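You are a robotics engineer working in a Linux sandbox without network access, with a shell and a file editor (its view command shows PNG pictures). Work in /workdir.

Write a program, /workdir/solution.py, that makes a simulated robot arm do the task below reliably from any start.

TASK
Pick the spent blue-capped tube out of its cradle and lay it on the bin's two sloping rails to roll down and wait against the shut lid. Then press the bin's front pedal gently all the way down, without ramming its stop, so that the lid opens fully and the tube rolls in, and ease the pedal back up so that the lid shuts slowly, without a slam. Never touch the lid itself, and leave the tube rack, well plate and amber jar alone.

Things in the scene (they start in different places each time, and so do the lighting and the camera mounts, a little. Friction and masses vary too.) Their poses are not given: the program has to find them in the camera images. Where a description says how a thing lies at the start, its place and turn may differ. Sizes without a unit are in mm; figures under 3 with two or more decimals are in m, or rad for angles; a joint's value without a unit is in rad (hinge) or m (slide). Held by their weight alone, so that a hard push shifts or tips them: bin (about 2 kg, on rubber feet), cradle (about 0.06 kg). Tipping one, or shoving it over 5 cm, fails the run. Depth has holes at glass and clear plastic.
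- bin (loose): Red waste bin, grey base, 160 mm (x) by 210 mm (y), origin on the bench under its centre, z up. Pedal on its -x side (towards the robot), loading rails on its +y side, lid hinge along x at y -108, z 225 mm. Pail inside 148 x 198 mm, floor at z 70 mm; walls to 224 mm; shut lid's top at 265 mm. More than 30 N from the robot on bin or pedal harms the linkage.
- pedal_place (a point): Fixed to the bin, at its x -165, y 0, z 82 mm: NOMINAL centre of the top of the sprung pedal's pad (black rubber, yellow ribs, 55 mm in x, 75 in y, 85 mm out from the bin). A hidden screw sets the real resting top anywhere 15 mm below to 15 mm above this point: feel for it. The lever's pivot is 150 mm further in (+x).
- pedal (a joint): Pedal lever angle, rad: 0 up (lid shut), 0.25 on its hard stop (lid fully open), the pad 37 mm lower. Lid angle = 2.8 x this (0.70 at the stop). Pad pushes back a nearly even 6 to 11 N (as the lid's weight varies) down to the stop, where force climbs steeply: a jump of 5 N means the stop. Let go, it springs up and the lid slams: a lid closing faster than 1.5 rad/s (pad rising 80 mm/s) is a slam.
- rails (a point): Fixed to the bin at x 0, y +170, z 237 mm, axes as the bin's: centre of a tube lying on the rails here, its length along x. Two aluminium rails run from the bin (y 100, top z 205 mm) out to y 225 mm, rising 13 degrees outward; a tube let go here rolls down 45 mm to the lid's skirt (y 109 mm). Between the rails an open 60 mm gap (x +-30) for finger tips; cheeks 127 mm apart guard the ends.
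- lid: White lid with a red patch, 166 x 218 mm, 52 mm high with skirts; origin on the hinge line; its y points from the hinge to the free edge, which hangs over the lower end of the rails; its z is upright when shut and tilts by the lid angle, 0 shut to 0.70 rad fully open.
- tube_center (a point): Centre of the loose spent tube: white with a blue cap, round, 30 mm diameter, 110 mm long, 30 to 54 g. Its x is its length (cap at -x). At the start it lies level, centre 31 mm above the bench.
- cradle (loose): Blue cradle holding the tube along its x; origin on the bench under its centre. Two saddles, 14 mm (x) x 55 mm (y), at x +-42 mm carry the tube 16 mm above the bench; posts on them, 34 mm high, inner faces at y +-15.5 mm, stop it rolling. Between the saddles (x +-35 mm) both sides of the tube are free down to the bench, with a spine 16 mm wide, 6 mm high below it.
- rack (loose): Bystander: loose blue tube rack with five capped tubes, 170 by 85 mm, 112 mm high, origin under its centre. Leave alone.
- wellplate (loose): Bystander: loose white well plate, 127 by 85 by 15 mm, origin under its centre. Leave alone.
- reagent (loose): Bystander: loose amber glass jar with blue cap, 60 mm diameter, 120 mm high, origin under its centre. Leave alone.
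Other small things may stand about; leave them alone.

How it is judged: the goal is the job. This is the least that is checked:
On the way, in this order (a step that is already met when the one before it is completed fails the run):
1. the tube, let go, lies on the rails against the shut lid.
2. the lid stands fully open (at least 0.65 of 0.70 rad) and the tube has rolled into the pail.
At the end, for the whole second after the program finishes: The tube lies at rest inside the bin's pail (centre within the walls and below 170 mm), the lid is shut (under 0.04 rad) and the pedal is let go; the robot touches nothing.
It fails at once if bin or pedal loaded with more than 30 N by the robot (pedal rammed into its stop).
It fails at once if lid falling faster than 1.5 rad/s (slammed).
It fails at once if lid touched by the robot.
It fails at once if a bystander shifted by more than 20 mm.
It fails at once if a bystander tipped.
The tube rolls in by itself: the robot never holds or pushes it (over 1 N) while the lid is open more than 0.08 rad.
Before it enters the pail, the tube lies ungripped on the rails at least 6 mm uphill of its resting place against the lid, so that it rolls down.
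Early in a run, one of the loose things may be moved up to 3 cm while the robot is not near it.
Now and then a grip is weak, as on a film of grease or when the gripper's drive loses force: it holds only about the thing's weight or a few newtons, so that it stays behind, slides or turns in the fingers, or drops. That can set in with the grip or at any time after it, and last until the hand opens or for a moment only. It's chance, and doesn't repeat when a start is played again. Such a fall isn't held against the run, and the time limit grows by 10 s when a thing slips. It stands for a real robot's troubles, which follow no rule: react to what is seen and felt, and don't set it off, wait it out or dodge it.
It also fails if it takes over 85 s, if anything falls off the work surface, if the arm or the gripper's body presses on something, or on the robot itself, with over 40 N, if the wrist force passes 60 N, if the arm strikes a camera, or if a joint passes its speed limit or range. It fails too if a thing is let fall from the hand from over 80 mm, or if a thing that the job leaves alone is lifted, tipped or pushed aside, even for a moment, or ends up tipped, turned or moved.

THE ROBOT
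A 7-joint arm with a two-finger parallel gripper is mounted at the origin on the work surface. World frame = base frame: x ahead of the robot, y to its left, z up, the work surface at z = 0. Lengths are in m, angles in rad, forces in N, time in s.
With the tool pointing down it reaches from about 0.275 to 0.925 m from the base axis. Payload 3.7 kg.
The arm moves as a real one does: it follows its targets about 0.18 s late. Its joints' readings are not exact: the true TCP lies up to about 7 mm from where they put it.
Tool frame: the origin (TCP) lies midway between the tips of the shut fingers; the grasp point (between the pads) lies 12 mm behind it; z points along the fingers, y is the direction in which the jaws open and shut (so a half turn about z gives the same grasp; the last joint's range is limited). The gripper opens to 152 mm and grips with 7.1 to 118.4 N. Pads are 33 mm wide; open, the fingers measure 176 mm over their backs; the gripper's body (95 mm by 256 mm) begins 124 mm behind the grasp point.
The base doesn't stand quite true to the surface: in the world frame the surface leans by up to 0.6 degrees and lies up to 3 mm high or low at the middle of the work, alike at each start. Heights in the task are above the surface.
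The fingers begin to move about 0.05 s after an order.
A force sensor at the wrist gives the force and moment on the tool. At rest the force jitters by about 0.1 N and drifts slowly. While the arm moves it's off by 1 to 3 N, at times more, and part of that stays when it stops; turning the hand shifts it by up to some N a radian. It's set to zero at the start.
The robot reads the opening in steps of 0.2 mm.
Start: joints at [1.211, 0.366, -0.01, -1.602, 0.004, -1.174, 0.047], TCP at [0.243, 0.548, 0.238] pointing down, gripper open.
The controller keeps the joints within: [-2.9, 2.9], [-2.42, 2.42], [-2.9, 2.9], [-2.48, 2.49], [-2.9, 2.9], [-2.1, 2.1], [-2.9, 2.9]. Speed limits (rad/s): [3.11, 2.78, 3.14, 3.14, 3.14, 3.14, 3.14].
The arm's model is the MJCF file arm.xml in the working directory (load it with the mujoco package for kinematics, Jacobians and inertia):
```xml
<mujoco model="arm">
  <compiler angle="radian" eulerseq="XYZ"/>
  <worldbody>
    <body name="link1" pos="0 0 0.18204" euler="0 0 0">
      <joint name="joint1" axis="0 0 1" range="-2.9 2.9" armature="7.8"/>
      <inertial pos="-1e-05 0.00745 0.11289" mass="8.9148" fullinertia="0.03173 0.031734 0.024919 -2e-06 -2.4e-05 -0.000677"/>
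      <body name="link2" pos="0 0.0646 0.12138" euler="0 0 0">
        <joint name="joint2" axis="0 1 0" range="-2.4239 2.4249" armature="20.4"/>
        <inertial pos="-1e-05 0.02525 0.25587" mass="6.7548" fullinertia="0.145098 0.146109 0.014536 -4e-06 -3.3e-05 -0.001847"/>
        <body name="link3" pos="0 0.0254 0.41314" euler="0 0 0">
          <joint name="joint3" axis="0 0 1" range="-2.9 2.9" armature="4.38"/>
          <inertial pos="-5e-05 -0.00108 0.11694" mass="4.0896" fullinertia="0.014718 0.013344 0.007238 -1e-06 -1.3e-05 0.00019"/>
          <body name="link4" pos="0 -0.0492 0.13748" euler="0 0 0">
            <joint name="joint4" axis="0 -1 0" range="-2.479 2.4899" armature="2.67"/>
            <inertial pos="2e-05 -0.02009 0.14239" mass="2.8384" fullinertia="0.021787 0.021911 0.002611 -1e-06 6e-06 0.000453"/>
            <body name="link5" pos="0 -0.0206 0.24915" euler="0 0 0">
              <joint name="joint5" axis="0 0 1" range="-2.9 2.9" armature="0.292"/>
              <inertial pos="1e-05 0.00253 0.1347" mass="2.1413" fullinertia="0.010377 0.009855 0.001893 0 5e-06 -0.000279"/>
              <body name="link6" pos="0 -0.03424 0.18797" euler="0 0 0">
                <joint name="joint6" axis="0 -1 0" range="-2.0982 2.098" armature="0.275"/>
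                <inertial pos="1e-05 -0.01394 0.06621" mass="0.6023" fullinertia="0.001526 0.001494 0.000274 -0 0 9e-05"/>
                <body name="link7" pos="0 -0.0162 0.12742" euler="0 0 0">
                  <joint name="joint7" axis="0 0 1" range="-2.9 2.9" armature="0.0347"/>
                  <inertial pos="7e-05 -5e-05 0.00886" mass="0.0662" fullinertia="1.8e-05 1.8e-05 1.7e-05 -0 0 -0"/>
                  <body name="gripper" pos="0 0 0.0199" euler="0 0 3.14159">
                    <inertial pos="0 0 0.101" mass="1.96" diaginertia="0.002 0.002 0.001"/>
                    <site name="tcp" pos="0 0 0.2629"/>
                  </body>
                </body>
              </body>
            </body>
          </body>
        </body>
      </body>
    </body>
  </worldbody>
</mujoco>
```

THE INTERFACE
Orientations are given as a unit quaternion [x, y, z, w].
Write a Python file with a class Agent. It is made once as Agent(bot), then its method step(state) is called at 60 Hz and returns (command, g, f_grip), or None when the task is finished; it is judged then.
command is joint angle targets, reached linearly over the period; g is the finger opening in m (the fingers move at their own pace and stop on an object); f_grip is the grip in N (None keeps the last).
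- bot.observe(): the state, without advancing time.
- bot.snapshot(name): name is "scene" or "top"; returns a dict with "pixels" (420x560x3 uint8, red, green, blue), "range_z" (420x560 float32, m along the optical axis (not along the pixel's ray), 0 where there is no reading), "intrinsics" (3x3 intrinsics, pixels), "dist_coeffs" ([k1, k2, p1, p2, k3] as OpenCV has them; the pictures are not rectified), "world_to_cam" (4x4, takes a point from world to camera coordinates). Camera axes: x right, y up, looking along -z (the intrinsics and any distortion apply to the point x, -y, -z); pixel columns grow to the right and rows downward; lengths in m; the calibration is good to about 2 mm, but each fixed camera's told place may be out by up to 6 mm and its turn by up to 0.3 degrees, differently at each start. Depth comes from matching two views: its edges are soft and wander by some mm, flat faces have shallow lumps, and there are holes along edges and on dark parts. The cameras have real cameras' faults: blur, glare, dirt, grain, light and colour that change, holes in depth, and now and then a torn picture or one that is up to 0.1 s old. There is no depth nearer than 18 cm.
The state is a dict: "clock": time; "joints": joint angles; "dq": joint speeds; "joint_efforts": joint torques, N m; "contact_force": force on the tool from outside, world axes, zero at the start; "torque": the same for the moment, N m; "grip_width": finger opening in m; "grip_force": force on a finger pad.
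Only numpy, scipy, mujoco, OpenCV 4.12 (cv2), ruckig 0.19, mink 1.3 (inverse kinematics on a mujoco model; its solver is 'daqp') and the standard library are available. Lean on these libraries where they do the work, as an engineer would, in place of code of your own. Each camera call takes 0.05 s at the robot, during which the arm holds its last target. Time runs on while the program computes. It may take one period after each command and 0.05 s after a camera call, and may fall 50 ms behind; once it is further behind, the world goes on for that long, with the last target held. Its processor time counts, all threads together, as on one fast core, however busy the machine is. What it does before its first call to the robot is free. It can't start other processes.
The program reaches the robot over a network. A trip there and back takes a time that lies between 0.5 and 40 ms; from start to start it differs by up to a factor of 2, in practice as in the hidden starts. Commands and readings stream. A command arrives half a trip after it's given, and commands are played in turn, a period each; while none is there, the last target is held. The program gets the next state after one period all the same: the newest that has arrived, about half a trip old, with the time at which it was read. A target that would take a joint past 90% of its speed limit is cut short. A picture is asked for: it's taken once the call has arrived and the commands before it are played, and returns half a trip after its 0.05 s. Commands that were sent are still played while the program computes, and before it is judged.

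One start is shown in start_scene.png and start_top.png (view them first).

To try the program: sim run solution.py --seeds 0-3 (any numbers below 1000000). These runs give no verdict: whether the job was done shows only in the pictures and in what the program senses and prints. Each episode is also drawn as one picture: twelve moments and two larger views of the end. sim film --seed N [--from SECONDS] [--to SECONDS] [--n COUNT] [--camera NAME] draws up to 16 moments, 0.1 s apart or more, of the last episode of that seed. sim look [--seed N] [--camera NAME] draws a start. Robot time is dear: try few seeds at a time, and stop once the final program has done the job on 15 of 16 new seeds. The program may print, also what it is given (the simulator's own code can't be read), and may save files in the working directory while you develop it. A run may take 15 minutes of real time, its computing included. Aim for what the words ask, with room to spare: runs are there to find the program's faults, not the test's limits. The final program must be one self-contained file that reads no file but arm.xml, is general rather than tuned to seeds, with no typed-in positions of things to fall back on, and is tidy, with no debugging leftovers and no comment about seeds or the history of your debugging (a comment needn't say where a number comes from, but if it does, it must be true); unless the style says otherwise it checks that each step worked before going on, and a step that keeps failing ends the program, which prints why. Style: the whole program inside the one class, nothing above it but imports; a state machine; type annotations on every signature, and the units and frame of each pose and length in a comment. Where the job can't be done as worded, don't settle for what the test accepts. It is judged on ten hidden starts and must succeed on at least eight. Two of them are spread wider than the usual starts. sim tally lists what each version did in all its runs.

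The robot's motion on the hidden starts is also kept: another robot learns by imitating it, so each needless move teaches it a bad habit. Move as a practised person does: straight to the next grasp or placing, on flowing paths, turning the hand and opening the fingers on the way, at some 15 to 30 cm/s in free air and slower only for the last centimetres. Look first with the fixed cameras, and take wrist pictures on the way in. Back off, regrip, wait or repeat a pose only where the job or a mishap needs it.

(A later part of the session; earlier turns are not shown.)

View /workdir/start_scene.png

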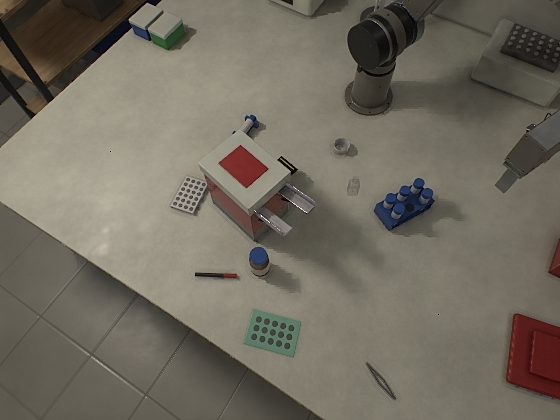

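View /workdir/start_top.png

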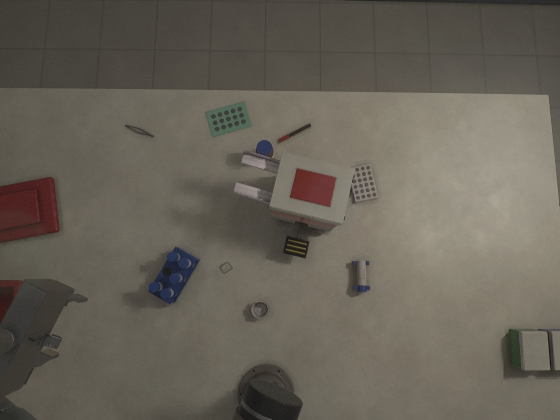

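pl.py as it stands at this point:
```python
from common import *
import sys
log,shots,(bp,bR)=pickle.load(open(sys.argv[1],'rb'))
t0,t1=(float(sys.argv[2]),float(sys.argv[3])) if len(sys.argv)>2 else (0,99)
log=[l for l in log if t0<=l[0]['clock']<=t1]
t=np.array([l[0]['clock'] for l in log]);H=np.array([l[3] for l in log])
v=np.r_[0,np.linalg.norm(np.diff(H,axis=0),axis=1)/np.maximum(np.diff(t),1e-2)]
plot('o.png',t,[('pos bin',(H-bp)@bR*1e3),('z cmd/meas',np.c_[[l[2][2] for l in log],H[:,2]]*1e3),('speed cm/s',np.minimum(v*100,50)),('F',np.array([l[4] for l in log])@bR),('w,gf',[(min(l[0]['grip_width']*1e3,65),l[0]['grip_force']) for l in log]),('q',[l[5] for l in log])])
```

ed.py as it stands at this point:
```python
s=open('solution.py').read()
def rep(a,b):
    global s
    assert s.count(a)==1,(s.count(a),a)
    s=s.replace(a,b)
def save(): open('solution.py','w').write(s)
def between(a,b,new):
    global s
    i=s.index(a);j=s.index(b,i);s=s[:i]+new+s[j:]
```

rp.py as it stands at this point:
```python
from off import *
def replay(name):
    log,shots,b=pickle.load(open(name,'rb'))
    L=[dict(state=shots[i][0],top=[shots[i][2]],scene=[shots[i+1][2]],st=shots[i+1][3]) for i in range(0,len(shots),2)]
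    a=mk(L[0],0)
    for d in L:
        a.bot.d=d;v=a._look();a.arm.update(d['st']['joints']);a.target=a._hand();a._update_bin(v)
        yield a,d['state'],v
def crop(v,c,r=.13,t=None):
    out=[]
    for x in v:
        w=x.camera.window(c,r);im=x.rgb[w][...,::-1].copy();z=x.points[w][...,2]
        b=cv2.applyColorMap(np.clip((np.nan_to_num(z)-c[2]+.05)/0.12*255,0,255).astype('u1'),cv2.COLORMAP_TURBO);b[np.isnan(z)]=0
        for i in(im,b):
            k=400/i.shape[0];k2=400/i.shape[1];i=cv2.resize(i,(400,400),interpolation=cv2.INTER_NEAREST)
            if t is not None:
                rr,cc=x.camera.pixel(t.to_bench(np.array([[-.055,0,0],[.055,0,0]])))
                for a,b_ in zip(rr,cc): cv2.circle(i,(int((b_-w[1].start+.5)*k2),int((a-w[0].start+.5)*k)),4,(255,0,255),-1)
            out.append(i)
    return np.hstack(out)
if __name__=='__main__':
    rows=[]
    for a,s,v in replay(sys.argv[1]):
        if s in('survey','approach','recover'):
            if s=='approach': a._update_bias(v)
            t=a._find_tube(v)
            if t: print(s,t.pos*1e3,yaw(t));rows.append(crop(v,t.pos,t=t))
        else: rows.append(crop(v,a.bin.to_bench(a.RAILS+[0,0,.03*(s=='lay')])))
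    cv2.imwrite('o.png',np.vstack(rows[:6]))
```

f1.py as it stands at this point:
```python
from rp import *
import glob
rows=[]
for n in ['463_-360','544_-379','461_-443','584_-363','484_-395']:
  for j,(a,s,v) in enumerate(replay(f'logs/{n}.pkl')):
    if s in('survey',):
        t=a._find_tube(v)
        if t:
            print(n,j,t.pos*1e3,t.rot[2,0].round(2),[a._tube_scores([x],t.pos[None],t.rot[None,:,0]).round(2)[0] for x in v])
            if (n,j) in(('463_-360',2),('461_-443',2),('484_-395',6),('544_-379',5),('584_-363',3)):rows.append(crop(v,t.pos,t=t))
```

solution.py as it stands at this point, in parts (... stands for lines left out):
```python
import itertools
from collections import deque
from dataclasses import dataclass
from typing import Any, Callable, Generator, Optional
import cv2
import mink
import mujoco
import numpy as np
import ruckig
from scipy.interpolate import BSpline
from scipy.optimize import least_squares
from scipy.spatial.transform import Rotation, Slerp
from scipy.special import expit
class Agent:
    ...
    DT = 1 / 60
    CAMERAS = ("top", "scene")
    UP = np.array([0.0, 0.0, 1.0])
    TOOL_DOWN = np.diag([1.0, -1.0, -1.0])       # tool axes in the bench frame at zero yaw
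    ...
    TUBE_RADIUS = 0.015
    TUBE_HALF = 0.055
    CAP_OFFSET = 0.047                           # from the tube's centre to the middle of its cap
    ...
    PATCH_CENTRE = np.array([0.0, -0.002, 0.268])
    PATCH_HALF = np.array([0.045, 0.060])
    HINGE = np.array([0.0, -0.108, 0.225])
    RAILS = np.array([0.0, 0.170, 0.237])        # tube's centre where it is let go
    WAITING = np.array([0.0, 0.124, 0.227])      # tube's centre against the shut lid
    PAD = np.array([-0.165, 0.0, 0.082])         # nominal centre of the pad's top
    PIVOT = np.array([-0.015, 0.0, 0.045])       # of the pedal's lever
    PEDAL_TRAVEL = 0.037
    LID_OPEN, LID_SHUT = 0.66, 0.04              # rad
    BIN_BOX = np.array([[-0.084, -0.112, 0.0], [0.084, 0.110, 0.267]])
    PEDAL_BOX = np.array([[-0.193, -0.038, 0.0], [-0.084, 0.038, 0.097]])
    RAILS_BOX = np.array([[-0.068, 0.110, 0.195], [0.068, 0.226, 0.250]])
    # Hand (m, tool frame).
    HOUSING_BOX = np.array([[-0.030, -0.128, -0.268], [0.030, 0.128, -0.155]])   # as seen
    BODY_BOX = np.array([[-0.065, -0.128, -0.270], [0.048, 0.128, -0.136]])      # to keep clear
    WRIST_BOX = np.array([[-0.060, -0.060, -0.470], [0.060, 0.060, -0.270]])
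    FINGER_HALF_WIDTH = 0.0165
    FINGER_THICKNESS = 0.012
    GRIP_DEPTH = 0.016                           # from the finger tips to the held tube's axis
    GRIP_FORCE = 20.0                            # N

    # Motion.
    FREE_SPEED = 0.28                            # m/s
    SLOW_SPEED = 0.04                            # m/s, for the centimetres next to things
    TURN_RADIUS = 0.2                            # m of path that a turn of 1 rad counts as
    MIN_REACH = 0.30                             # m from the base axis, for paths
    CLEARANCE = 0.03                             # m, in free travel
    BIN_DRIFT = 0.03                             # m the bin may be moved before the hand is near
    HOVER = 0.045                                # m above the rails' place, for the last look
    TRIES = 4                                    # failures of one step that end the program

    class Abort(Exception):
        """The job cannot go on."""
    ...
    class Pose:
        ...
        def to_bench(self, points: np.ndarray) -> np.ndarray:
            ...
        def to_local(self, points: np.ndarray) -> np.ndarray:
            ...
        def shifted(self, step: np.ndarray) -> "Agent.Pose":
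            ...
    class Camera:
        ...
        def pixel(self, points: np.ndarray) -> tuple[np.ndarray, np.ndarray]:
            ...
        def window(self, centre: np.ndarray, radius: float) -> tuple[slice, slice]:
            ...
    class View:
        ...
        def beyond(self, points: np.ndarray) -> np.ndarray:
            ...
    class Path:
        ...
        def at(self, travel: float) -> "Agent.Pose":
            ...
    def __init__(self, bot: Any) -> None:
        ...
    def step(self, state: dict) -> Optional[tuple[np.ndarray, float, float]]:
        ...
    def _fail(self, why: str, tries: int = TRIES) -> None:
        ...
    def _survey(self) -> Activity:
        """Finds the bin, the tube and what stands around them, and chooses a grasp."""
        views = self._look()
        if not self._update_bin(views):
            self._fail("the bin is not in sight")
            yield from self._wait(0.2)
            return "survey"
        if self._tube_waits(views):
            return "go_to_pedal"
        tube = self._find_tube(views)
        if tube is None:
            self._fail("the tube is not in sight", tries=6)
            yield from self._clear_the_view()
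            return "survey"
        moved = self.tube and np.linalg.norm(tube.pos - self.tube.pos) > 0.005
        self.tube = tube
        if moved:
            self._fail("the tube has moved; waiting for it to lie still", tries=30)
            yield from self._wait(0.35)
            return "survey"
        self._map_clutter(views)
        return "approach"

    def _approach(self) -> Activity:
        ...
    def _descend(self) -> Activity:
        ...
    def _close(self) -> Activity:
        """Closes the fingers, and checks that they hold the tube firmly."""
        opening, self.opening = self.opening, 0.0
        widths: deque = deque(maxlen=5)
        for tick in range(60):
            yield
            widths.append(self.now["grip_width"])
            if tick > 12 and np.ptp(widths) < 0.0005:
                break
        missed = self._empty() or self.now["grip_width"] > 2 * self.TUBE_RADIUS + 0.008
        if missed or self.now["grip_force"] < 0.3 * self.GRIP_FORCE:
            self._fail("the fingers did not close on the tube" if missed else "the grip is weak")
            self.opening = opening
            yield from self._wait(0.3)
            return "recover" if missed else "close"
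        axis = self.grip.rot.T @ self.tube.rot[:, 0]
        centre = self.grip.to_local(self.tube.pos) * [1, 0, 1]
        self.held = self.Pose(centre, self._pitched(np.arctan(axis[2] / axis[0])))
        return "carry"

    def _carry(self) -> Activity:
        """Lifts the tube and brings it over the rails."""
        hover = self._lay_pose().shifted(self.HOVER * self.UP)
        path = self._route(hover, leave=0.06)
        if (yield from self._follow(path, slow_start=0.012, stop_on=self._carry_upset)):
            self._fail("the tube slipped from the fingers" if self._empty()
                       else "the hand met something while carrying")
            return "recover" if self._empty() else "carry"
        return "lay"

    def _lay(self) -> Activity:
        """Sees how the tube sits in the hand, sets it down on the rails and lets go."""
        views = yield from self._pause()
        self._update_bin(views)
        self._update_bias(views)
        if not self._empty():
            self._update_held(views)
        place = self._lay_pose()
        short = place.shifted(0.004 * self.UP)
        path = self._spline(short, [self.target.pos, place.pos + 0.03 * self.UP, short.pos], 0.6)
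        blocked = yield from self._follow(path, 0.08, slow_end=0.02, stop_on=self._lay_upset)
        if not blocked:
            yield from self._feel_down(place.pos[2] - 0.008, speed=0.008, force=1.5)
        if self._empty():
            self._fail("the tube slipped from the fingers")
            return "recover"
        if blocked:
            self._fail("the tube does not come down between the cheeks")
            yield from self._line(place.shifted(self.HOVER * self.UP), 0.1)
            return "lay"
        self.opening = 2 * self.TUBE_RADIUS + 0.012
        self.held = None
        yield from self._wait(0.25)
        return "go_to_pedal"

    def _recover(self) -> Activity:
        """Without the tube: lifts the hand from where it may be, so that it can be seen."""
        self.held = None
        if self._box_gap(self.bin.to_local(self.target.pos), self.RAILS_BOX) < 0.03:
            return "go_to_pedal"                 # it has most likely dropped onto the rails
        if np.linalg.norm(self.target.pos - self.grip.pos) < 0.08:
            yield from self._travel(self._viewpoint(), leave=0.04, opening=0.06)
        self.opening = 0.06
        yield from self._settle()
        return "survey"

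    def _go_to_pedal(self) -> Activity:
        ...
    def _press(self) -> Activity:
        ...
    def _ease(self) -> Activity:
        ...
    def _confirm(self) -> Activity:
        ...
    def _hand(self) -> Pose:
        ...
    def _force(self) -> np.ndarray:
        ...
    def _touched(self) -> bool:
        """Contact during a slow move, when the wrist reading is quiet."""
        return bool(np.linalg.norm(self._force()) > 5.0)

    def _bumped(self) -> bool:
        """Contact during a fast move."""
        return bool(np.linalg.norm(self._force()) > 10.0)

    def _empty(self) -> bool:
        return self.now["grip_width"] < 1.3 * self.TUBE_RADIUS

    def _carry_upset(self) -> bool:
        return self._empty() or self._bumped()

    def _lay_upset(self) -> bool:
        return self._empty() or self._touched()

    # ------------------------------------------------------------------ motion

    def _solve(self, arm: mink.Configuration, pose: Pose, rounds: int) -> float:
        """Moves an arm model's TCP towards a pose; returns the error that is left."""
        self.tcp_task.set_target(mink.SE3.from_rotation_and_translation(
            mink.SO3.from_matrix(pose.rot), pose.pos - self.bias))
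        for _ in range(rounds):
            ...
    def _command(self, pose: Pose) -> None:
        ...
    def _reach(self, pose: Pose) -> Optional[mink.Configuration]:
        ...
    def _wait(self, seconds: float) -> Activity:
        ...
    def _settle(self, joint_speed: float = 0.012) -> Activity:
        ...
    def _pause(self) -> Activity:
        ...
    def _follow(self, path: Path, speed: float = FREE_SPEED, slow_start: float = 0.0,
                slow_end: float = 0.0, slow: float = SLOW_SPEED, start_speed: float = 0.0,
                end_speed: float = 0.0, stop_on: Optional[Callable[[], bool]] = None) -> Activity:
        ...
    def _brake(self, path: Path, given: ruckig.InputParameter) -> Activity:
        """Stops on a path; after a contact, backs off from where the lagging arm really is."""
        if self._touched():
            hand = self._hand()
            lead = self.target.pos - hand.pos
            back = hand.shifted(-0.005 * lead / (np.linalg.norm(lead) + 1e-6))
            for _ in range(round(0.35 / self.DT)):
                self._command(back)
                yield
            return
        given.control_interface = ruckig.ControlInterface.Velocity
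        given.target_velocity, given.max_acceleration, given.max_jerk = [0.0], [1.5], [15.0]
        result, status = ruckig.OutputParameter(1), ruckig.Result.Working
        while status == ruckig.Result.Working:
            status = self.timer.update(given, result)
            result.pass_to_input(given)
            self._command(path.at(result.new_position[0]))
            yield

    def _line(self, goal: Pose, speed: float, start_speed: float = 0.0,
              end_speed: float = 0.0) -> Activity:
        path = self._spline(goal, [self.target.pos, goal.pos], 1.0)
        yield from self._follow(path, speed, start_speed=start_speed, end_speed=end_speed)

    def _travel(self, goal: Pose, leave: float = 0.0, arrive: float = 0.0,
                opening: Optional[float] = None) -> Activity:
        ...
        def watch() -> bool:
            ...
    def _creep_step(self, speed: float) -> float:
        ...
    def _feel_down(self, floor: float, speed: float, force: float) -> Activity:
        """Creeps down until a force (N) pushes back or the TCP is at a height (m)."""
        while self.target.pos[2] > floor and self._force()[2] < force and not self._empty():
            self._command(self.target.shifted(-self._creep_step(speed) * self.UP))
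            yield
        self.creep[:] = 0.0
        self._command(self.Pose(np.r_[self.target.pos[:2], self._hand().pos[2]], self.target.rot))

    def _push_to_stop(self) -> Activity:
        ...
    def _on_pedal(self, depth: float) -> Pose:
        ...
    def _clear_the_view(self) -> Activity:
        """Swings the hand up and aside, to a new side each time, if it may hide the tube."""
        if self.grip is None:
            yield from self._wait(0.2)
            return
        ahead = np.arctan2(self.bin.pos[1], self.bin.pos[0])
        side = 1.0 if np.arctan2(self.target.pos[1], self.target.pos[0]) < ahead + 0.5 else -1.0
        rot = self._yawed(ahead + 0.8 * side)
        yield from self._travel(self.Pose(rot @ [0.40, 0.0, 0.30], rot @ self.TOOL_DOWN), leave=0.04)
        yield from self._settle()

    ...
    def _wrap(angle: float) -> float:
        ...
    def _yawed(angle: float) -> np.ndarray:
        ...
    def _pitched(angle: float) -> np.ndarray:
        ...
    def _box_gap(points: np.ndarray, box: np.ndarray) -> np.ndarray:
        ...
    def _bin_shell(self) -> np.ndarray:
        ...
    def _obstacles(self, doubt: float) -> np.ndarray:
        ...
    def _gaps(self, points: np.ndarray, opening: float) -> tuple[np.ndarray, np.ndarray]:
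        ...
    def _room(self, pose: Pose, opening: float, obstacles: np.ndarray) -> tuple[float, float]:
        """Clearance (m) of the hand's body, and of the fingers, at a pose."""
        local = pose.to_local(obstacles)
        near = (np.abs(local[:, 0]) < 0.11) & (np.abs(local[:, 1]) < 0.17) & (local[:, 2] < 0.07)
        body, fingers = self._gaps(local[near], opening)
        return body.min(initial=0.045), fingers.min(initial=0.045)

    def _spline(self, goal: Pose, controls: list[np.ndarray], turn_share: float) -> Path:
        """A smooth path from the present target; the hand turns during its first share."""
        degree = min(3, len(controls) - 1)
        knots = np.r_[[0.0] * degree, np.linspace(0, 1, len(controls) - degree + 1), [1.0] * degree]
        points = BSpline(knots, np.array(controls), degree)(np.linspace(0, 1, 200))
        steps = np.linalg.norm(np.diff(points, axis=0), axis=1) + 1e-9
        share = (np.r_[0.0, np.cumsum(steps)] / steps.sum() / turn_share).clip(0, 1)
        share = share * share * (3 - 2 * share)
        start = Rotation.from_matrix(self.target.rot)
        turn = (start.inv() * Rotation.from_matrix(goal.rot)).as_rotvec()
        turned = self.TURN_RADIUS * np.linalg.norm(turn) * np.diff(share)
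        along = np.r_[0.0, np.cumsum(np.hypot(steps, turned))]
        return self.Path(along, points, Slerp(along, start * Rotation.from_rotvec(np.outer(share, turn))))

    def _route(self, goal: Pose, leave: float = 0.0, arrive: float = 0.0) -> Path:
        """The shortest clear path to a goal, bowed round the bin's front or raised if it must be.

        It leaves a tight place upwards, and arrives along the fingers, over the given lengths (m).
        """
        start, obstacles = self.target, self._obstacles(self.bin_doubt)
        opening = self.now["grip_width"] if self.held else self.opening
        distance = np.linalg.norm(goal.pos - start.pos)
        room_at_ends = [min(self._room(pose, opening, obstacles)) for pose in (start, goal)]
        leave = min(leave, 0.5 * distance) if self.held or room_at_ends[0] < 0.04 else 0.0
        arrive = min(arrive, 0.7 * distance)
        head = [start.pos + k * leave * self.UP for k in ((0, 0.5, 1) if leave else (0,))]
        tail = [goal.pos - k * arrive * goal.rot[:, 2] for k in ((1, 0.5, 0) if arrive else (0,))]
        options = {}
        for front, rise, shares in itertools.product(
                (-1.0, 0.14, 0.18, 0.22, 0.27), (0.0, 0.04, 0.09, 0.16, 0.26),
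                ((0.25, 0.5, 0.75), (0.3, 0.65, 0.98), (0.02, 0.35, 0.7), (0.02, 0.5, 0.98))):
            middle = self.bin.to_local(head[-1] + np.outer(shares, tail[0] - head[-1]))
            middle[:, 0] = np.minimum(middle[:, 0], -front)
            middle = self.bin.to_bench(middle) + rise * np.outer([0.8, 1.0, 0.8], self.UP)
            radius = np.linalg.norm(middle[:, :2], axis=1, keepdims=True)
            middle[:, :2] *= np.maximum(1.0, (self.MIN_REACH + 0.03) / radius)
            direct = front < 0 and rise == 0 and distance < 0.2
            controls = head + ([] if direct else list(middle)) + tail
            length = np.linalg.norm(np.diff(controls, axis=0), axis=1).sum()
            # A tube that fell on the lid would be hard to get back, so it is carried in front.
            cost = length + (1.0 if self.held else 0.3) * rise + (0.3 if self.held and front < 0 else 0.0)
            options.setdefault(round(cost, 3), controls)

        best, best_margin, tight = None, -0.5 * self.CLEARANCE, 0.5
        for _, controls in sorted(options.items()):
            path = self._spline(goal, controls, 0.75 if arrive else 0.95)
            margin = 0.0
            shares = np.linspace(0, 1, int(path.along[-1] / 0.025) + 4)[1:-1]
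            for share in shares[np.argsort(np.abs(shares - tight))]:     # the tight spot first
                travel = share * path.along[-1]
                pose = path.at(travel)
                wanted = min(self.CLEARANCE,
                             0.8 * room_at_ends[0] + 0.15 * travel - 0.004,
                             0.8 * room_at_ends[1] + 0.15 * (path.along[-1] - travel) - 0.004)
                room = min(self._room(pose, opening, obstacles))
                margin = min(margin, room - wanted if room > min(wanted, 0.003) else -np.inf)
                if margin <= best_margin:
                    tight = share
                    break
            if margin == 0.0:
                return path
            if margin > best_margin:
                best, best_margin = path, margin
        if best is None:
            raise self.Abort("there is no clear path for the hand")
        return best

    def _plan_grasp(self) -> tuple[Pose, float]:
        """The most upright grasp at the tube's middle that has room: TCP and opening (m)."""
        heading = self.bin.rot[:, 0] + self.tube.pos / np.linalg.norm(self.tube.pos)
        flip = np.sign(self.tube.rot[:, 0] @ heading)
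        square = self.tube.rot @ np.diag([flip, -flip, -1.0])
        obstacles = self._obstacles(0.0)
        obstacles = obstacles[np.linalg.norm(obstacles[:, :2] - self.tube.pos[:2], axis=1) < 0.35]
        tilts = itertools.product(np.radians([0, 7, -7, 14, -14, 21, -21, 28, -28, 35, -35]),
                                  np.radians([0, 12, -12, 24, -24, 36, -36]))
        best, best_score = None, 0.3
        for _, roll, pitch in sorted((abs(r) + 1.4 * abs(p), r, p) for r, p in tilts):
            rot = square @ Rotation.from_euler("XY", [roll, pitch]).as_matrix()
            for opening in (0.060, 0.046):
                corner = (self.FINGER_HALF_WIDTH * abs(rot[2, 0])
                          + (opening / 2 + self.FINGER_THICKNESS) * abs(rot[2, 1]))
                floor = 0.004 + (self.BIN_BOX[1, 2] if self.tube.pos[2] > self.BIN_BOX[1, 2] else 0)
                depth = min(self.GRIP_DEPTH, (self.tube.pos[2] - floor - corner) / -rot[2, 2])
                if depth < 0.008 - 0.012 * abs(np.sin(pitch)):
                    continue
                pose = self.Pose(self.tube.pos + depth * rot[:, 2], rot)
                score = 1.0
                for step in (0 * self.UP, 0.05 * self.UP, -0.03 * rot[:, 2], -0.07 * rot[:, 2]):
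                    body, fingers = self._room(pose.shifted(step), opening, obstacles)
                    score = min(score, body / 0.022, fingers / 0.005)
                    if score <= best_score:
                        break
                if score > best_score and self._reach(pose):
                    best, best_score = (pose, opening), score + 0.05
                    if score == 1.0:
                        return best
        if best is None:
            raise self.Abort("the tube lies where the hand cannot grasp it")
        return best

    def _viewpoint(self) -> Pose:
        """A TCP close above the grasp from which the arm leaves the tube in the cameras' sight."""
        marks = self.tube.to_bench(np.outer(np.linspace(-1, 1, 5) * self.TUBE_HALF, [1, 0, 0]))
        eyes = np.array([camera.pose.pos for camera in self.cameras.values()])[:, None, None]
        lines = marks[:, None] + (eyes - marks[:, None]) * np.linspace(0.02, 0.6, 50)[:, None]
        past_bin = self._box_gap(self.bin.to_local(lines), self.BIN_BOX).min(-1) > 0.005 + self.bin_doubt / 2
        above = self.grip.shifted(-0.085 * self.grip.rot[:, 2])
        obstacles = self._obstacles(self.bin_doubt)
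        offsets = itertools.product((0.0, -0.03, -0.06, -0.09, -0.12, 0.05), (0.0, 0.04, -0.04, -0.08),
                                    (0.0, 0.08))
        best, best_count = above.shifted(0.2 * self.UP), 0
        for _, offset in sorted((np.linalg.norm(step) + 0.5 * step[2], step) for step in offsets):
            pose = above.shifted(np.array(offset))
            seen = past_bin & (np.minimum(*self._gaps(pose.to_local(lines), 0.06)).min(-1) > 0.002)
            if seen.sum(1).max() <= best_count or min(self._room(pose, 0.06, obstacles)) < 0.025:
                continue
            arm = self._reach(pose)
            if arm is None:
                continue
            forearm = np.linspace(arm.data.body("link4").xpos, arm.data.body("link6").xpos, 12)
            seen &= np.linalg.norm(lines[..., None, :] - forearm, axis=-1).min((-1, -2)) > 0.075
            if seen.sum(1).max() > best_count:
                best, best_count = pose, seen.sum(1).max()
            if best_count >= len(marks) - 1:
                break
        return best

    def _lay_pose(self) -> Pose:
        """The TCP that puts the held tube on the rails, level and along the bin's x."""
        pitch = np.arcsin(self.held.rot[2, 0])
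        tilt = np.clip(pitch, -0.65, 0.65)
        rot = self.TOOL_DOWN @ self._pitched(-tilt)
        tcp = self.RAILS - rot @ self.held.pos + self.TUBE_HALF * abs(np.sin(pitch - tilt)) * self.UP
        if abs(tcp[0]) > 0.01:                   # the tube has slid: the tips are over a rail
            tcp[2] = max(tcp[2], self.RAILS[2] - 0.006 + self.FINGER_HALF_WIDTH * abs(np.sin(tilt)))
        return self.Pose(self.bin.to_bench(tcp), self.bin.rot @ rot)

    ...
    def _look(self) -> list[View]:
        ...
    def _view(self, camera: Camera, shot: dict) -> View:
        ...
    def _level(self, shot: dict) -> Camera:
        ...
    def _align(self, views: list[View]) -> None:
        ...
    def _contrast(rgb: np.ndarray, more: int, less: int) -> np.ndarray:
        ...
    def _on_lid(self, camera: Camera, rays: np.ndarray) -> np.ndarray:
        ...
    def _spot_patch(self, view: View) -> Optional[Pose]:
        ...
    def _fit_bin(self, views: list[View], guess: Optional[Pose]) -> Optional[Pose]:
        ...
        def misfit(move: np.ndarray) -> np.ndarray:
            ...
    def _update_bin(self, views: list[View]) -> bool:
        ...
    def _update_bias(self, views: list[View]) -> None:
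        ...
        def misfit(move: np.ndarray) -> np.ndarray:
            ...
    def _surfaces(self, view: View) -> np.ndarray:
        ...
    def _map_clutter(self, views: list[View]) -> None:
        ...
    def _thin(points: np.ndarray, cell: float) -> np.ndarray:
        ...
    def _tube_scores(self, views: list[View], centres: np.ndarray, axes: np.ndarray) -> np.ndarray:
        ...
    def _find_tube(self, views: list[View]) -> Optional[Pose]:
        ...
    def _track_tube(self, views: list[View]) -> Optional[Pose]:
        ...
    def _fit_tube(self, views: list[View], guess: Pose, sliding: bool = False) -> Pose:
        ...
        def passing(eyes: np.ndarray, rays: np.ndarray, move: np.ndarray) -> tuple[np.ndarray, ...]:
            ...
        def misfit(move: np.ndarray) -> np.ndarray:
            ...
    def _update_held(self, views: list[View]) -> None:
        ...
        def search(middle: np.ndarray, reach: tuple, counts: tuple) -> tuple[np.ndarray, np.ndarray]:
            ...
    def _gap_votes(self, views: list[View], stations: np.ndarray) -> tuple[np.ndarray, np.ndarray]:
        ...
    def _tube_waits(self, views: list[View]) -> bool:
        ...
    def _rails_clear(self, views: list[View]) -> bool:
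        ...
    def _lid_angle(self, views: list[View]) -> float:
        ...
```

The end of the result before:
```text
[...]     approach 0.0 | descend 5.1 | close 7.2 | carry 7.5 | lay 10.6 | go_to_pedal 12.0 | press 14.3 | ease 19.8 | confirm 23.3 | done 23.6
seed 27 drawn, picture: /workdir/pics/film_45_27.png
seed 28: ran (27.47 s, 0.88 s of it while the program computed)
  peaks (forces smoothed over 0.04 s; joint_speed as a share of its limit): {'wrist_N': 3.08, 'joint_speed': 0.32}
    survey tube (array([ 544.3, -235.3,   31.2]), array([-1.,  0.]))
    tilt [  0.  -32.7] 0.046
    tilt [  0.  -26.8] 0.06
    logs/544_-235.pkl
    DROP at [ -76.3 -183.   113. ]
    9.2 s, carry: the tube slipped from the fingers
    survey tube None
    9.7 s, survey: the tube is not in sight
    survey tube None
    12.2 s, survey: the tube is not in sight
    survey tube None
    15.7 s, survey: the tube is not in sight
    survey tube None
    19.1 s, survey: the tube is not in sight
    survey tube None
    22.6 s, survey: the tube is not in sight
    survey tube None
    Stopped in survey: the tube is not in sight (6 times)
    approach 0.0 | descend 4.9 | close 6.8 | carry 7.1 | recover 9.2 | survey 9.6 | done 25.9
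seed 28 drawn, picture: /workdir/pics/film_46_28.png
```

```bash
cd /workdir; python pl.py logs/434_-466.pkl 15 22; sim film --seed 26 --from 17.5 --to 20.5 --n 12 --camera scene; cp o.png o2.png; python pl.py logs/488_-307.pkl 0 21
```

View /workdir/o2.png

View /workdir/o.png

```bash
cd /workdir; cp $(ls -t pics/part* | head -1) o3.png
```

View /workdir/o3.png

```text
picture: /workdir/pics/part_1_26.png
```

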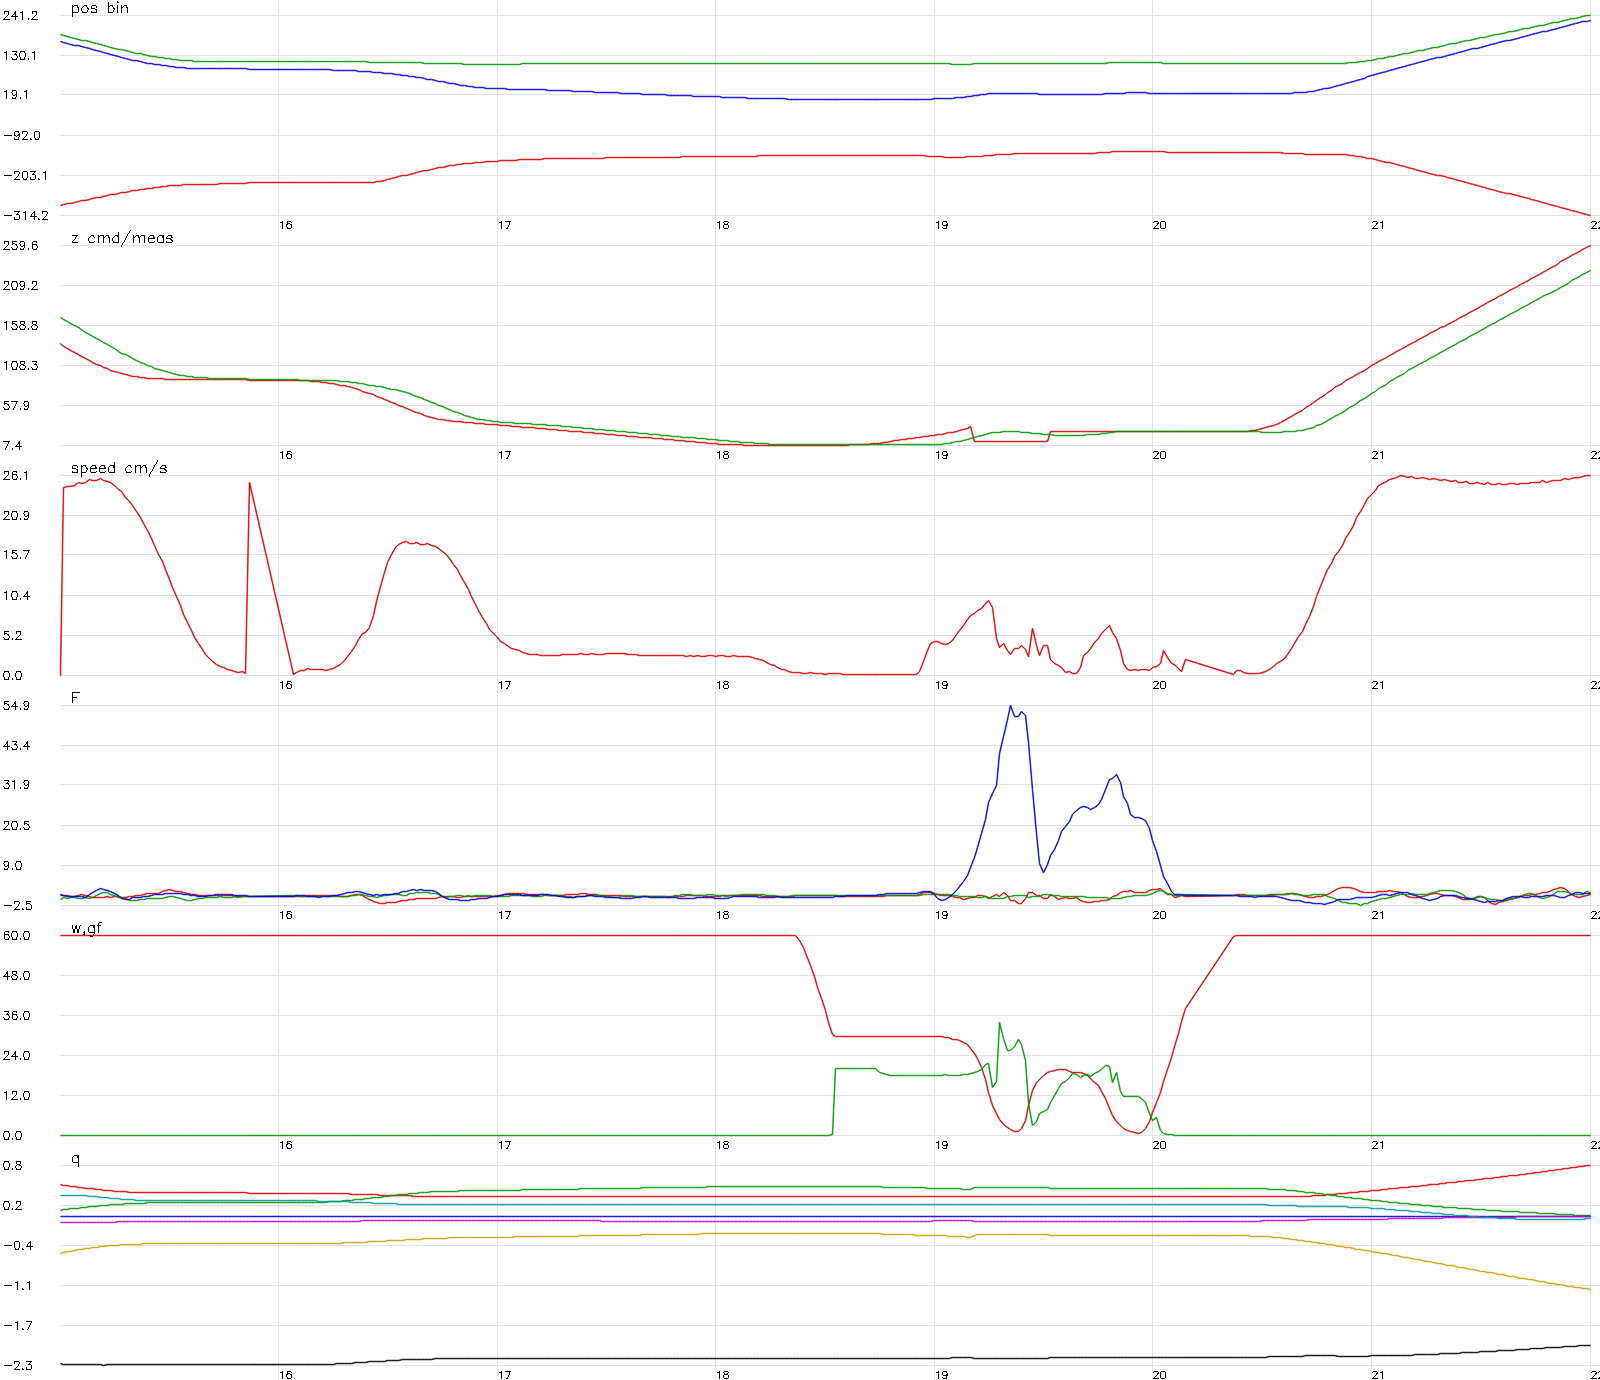

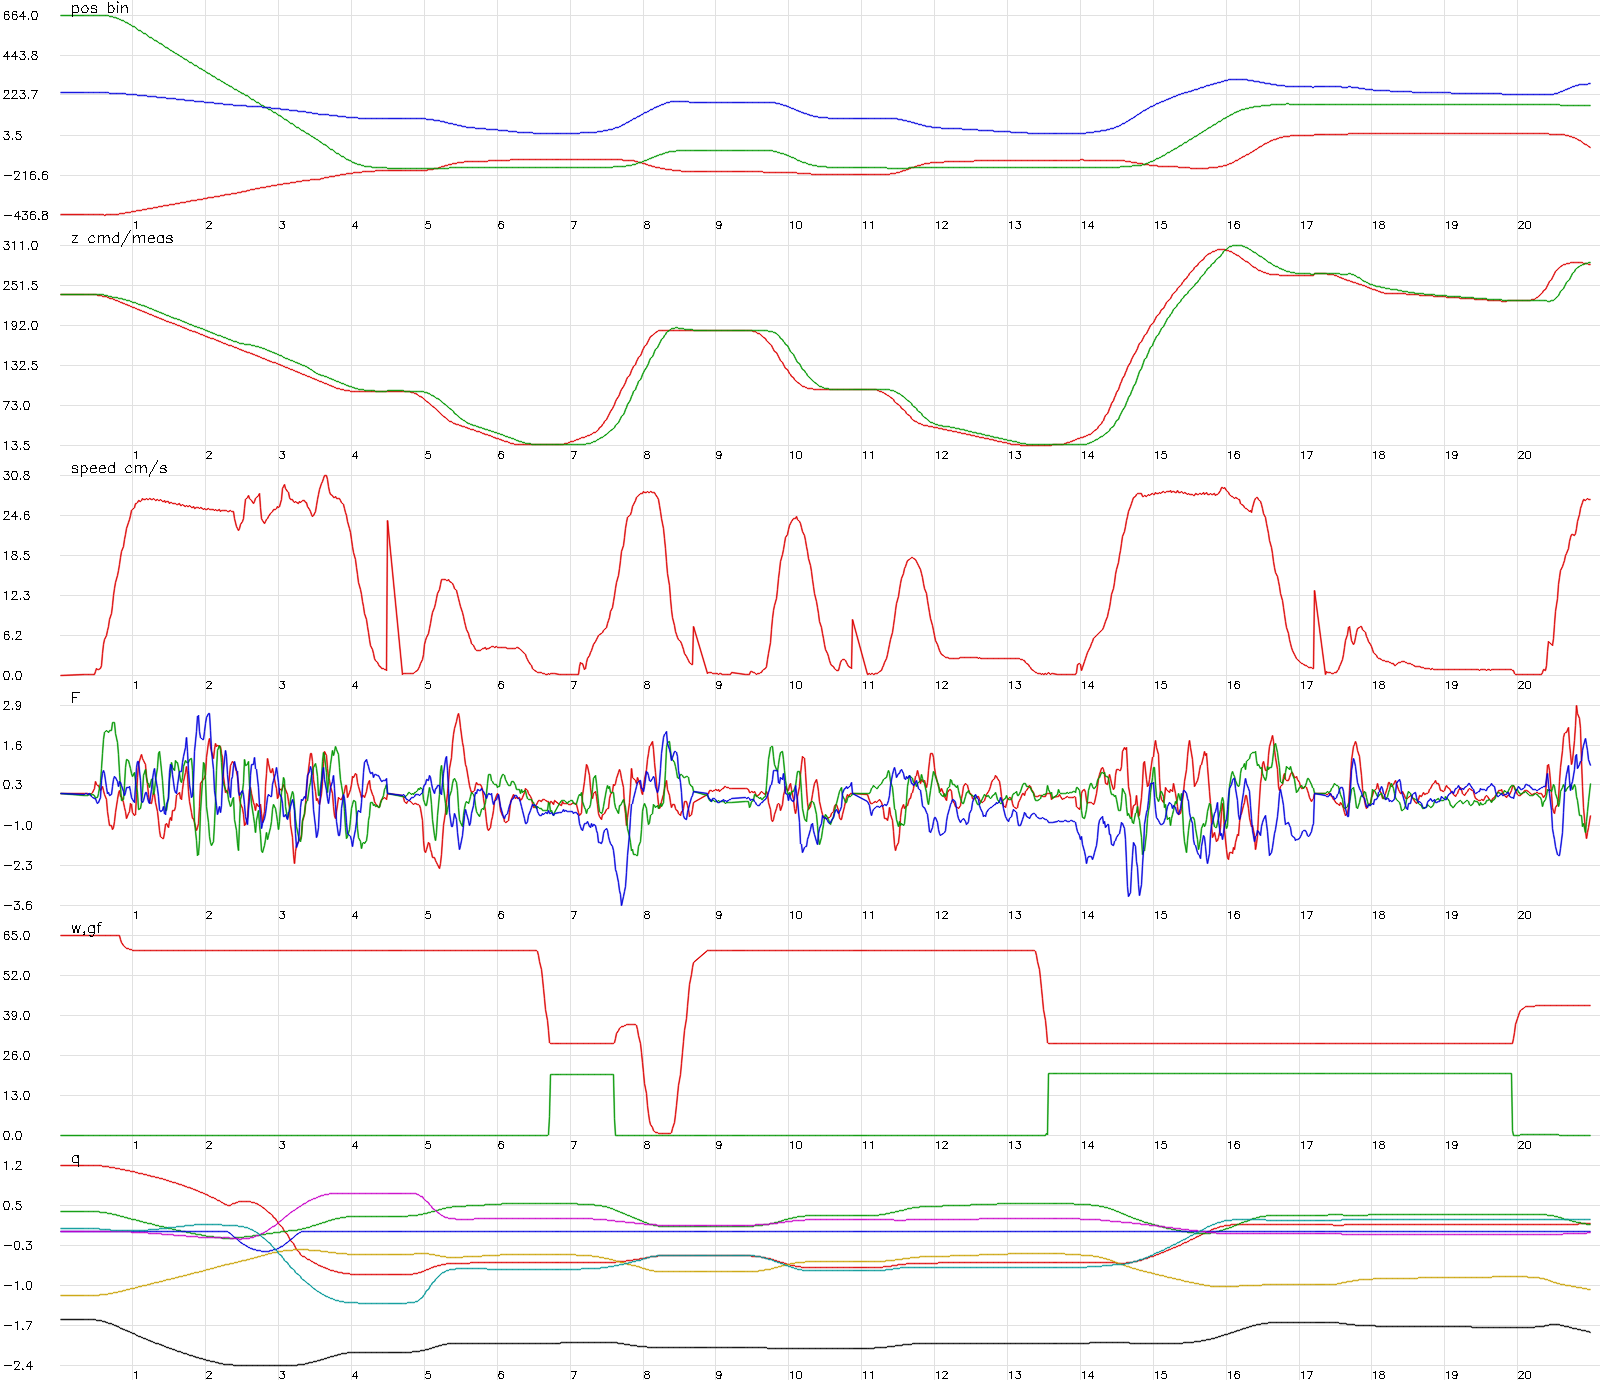

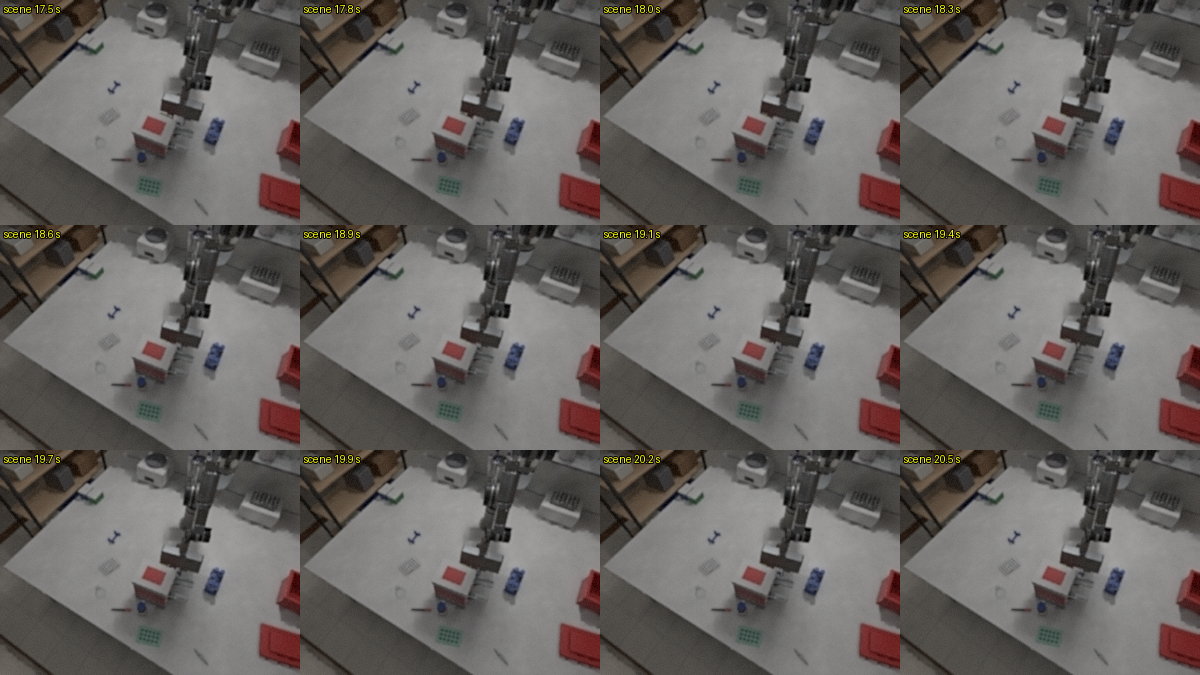

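```bash
cd /workdir; python - <<'E'
from ed import *
rep('''    GRIP_FORCE = 20.0                            # N
''','''    GRIP_FORCE = 12.0                            # N
    # Openings (m). Fingers ordered fully shut would wedge a slipping tube out hard.
    GRIPPING, SLIPPED, RELEASING, READY = 0.022, 0.028, 0.042, 0.060
''')
rep("opening, self.opening = self.opening, 0.0","opening, self.opening = self.opening, self.GRIPPING")
rep('''missed = self._empty() or self.now["grip_width"] > 2 * self.TUBE_RADIUS + 0.008''','''missed = not self.SLIPPED < self.now["grip_width"] < 2 * self.TUBE_RADIUS + 0.008''')
between('''            self._fail("the tube slipped from the fingers" if''','''        return "lay"

    def _lay(''','''            if self._lost():
                return "recover"
            self._fail("the hand met something while carrying")
            return "carry"
''')
between('''        if not self._empty():
            self._update_held''','''        return "go_to_pedal"

    def _recover''','''        if self._lost():
            return "recover"
        self._update_held(views)
        place = self._lay_pose()
        floor = (self.bin.to_bench(self.RAILS) - place.rot @ self.held.pos)[2] - 0.008
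        short = place.shifted(0.004 * self.UP)
        path = self._spline(short, [self.target.pos, place.pos + 0.03 * self.UP, short.pos], (0.0, 0.6))
        blocked = yield from self._follow(path, 0.08, slow_end=0.02, stop_on=self._lay_upset)
        if not blocked:
            yield from self._feel_down(floor, speed=0.008, force=1.5)
        if self._lost():
            return "recover"
        if blocked:
            self._fail("the tube does not come down between the cheeks")
            yield from self._line(place.shifted(self.HOVER * self.UP), 0.1)
            return "lay"
        self.opening, self.held = self.RELEASING, None
        yield from self._wait(0.25)
''')
rep('''        self.held = None
        if self._box_gap(self.bin.to_local(self.target.pos)''','''        if self._box_gap(self.bin.to_local(self.target.pos)''')
rep('''leave=0.04, opening=0.06)
        self.opening = 0.06
''','''leave=0.04)
''')
between('''    def _empty''','''    # ------------------------------------------------------------------ motion''','''    def _lost(self) -> bool:
        """Whether the tube has left the fingers; they give way as soon as it passes their tips."""
        if self.held and self.now["grip_width"] < self.SLIPPED:
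            self.opening, self.held = self.RELEASING, None
            self._fail("the tube slipped from the fingers", tries=5)
        return self.held is None

    def _carry_upset(self) -> bool:
        return self._lost() or self._bumped()

    def _lay_upset(self) -> bool:
        return self._lost() or self._touched()

''')
rep("and not self._empty():","and not self._lost():")
between('''        """Stops on a path; after''','''            back = hand''','''        """Stops on a path; if something resists, backs off from where the lagging arm really is."""
        hand = self._hand()
        lead = self.target.pos - hand.pos
        if self._touched() and self._force() @ lead < 0.0:
''')
rep("[self.target.pos, goal.pos], 1.0)","[self.target.pos, goal.pos], (0.0, 1.0))")
rep('''controls: list[np.ndarray], turn_share: float) -> Path:
        """A smooth path from the present target; the hand turns during its first share."""''','''controls: list[np.ndarray], turning: tuple[float, float]) -> Path:
        """A smooth path from the present target; the hand turns between two shares of its length."""''')
rep("share = (np.r_[0.0, np.cumsum(steps)] / steps.sum() / turn_share).clip(0, 1)","share = np.interp(np.r_[0.0, np.cumsum(steps)] / steps.sum(), turning, (0.0, 1.0))")
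rep('''            options.setdefault(round(cost, 3), controls)
''','''            for extra, turning in timings:
                options.setdefault(round(cost + extra, 3), (controls, turning))
''')
rep('''        options = {}
''','''        timings = [(0.0, (0.0, 0.75 if arrive else 0.95))]       # added cost (m), when to turn
        if max(start.rot[2, 2], goal.rot[2, 2]) > -0.99:         # a tilted hand sweeps more room
            timings += [(0.03, (0.5, 0.8 if arrive else 1.0)), (0.04, (0.0, 0.4))]
        options = {}
''')
rep('''        for _, controls in sorted(options.items()):
            path = self._spline(goal, controls, 0.75 if arrive else 0.95)
''','''        fold_limit = min(self.MIN_FOLD, self._fold(start) - 0.005, self._fold(goal) - 0.005)
        for _, (controls, turning) in sorted(options.items()):
            path = self._spline(goal, controls, turning)
''')
rep('''                margin = min(margin, room - wanted if room > min(wanted, 0.003) else -np.inf)
''','''                margin = min(margin, room - wanted if room > min(wanted, 0.003) else -np.inf,
                             0.2 * (self._fold(pose) - fold_limit))
''')
rep("None, -0.5 * self.CLEARANCE, 0.5","None, -self.CLEARANCE, 0.5")
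rep('''    MIN_REACH = 0.30                             # m from the base axis, for paths
''','''    MIN_REACH = 0.33                             # m from the base axis to a path's waypoints
    MIN_FOLD = 0.38                              # m from shoulder to wrist, short of the elbow's limit
    SHOULDER = np.array([0.0, 0.0, 0.303])       # m, bench frame
    WRIST = np.array([0.0, 0.0, -0.410])         # m, tool frame
''')
rep("(self.MIN_REACH + 0.03) / radius","self.MIN_REACH / radius")
rep('''    def _spline(''','''    def _fold(self, pose: Pose) -> float:
        """Distance (m) from shoulder to wrist with the TCP at a pose."""
        return float(np.linalg.norm(pose.to_bench(self.WRIST) - self.SHOULDER))

    def _spline(''')
rep("for opening in (0.060, 0.046):","for opening in (self.READY, self.RELEASING + 0.004):")
rep("self._gaps(pose.to_local(lines), 0.06)","self._gaps(pose.to_local(lines), self.READY)")
rep("self._room(pose, 0.06, obstacles)","self._room(pose, self.READY, obstacles)")
rep('''        if abs(tcp[0]) > 0.01:     ''','''        if abs(tcp[0]) > 0.008:                  # the cheeks leave some play for the fingers' sake
            tcp[0] -= 0.003 * np.sign(tcp[0])
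        if abs(tcp[0]) > 0.01:     ''')
rep('"the tube is not in sight", tries=6','"the tube is not in sight", tries=5')
save()
E
cat > r1.py <<'E'
from rp import *
def prof(a,p):
    arm=a.arm.q;Q=[];R=[];ob=a._obstacles(0)
    for s in np.arange(0,p.along[-1],.28/60):
        a._command(p.at(s));Q.append(a.arm.q)
    for s in np.linspace(0,p.along[-1],14): R.append(min(a._room(p.at(s),.03 if a.held else a.opening,ob)))
    a._command(p.at(9))
    return 'L%.2f dq%.2f q4 %.2f q3 %.2f'%(p.along[-1],abs(np.diff(Q,axis=0)).max()*60,np.array(Q)[:,3].min(),abs(np.array(Q)[:,2]).max()),(np.array(R)*1e3).round().astype(int)
def chain(a):
    o=[]
    a.grip,a.opening=a._plan_grasp();o.append(('tilt',a.grip.rot[2,:2]*57));T=time.process_time()
    p=a._route(a._viewpoint(),.03);o.append((int((time.process_time()-T)*1e3),*prof(a,p)));a.bin_doubt=0
    o.append(prof(a,a._route(a.grip,arrive=.05)))
    ax=a.grip.rot.T@a.tube.rot[:,0];a.held=Agent.Pose(a.grip.to_local(a.tube.pos)*[1,0,1],a._pitched(np.arctan(ax[2]/ax[0])));a.now=dict(a.now,grip_width=.03)
    T=time.process_time();p=a._route(a._lay_pose().shifted(a.HOVER*a.UP),leave=.06);o.append((int((time.process_time()-T)*1e3),*prof(a,p)))
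    return o
if __name__=='__main__':
  for n,j in(('461_-443',4),('488_-307',0),('544_-235',0),('434_-466',4),('444_-313',0)):
    for i,(a,s,v) in enumerate(replay(f'logs/{n}.pkl')):
        if i==j: break
    if j: a.bin_doubt=0
    a.tube=a._find_tube(v);a._map_clutter(v);print(n,a.bin.to_local(a.tube.pos)*1e3)
    try:
        for x in chain(a):print('  ',*x)
    except Agent.Abort as e: print(e)
E
export OMP_NUM_THREADS=1 OPENBLAS_NUM_THREADS=1; python r1.py
```

```text
461_-443 [-109.  -104.2   15. ]
the tube lies where the hand cannot grasp it
488_-307 [-117.5 -185.6   29.9]
   tilt [23.2  0. ]
   29 L0.97 dq0.79 q4 -2.35 q3 0.01 [45 45 45 45 45 45 45 45 45 45 45 45 45 45]
   L0.10 dq1.17 q4 -2.21 q3 0.00 [45 45 45 42 35 28 23 20 17 17 17 17 17 17]
   156 L0.66 dq1.68 q4 -2.24 q3 0.00 [10 33 45 45 43 45 45 45 45 45 39 35 32 26]
544_-235 [ -17.4 -188.6   31.2]
   tilt [  0.  -32.7]
   140 L1.03 dq0.96 q4 -2.10 q3 0.01 [45 45 45 45 45 45 45 45 45 45 45 45 45 45]
   L0.09 dq0.54 q4 -1.48 q3 0.00 [45 45 45 45 45 39 35 30 27 24 19 13 10 10]
   355 L0.86 dq1.34 q4 -2.10 q3 0.00 [ 5 33 34 45 45 45 45 45 45 45 45 44 37 26]
434_-466 [-152.3  106.    15. ]
   tilt [11.9  0. ]
   13 L0.36 dq0.71 q4 -2.30 q3 0.00 [45 45 45 45 45 45 45 45 45 45 45 45 45 37]
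   L0.12 dq0.63 q4 -2.30 q3 0.00 [37 34 32 31 29 26 21 17 16 17 16 16 16 16]
   64 L0.45 dq0.72 q4 -2.20 q3 0.00 [13 14 18 26 34 40 45 45 45 39 35 33 29 26]
444_-313 [-170.1 -222.6   30.9]
   tilt [ 0.  -6.9]
   71 L1.06 dq0.84 q4 -2.30 q3 0.01 [45 45 45 45 45 45 45 45 45 45 45 45 45 45]
   L0.13 dq0.61 q4 -1.92 q3 0.00 [45 45 45 45 45 45 45 45 42 36 30 23 19 16]
   91 L0.71 dq0.68 q4 -1.97 q3 0.00 [ 9 24 30 45 45 45 45 45 45 45 42 34 32 26]
```

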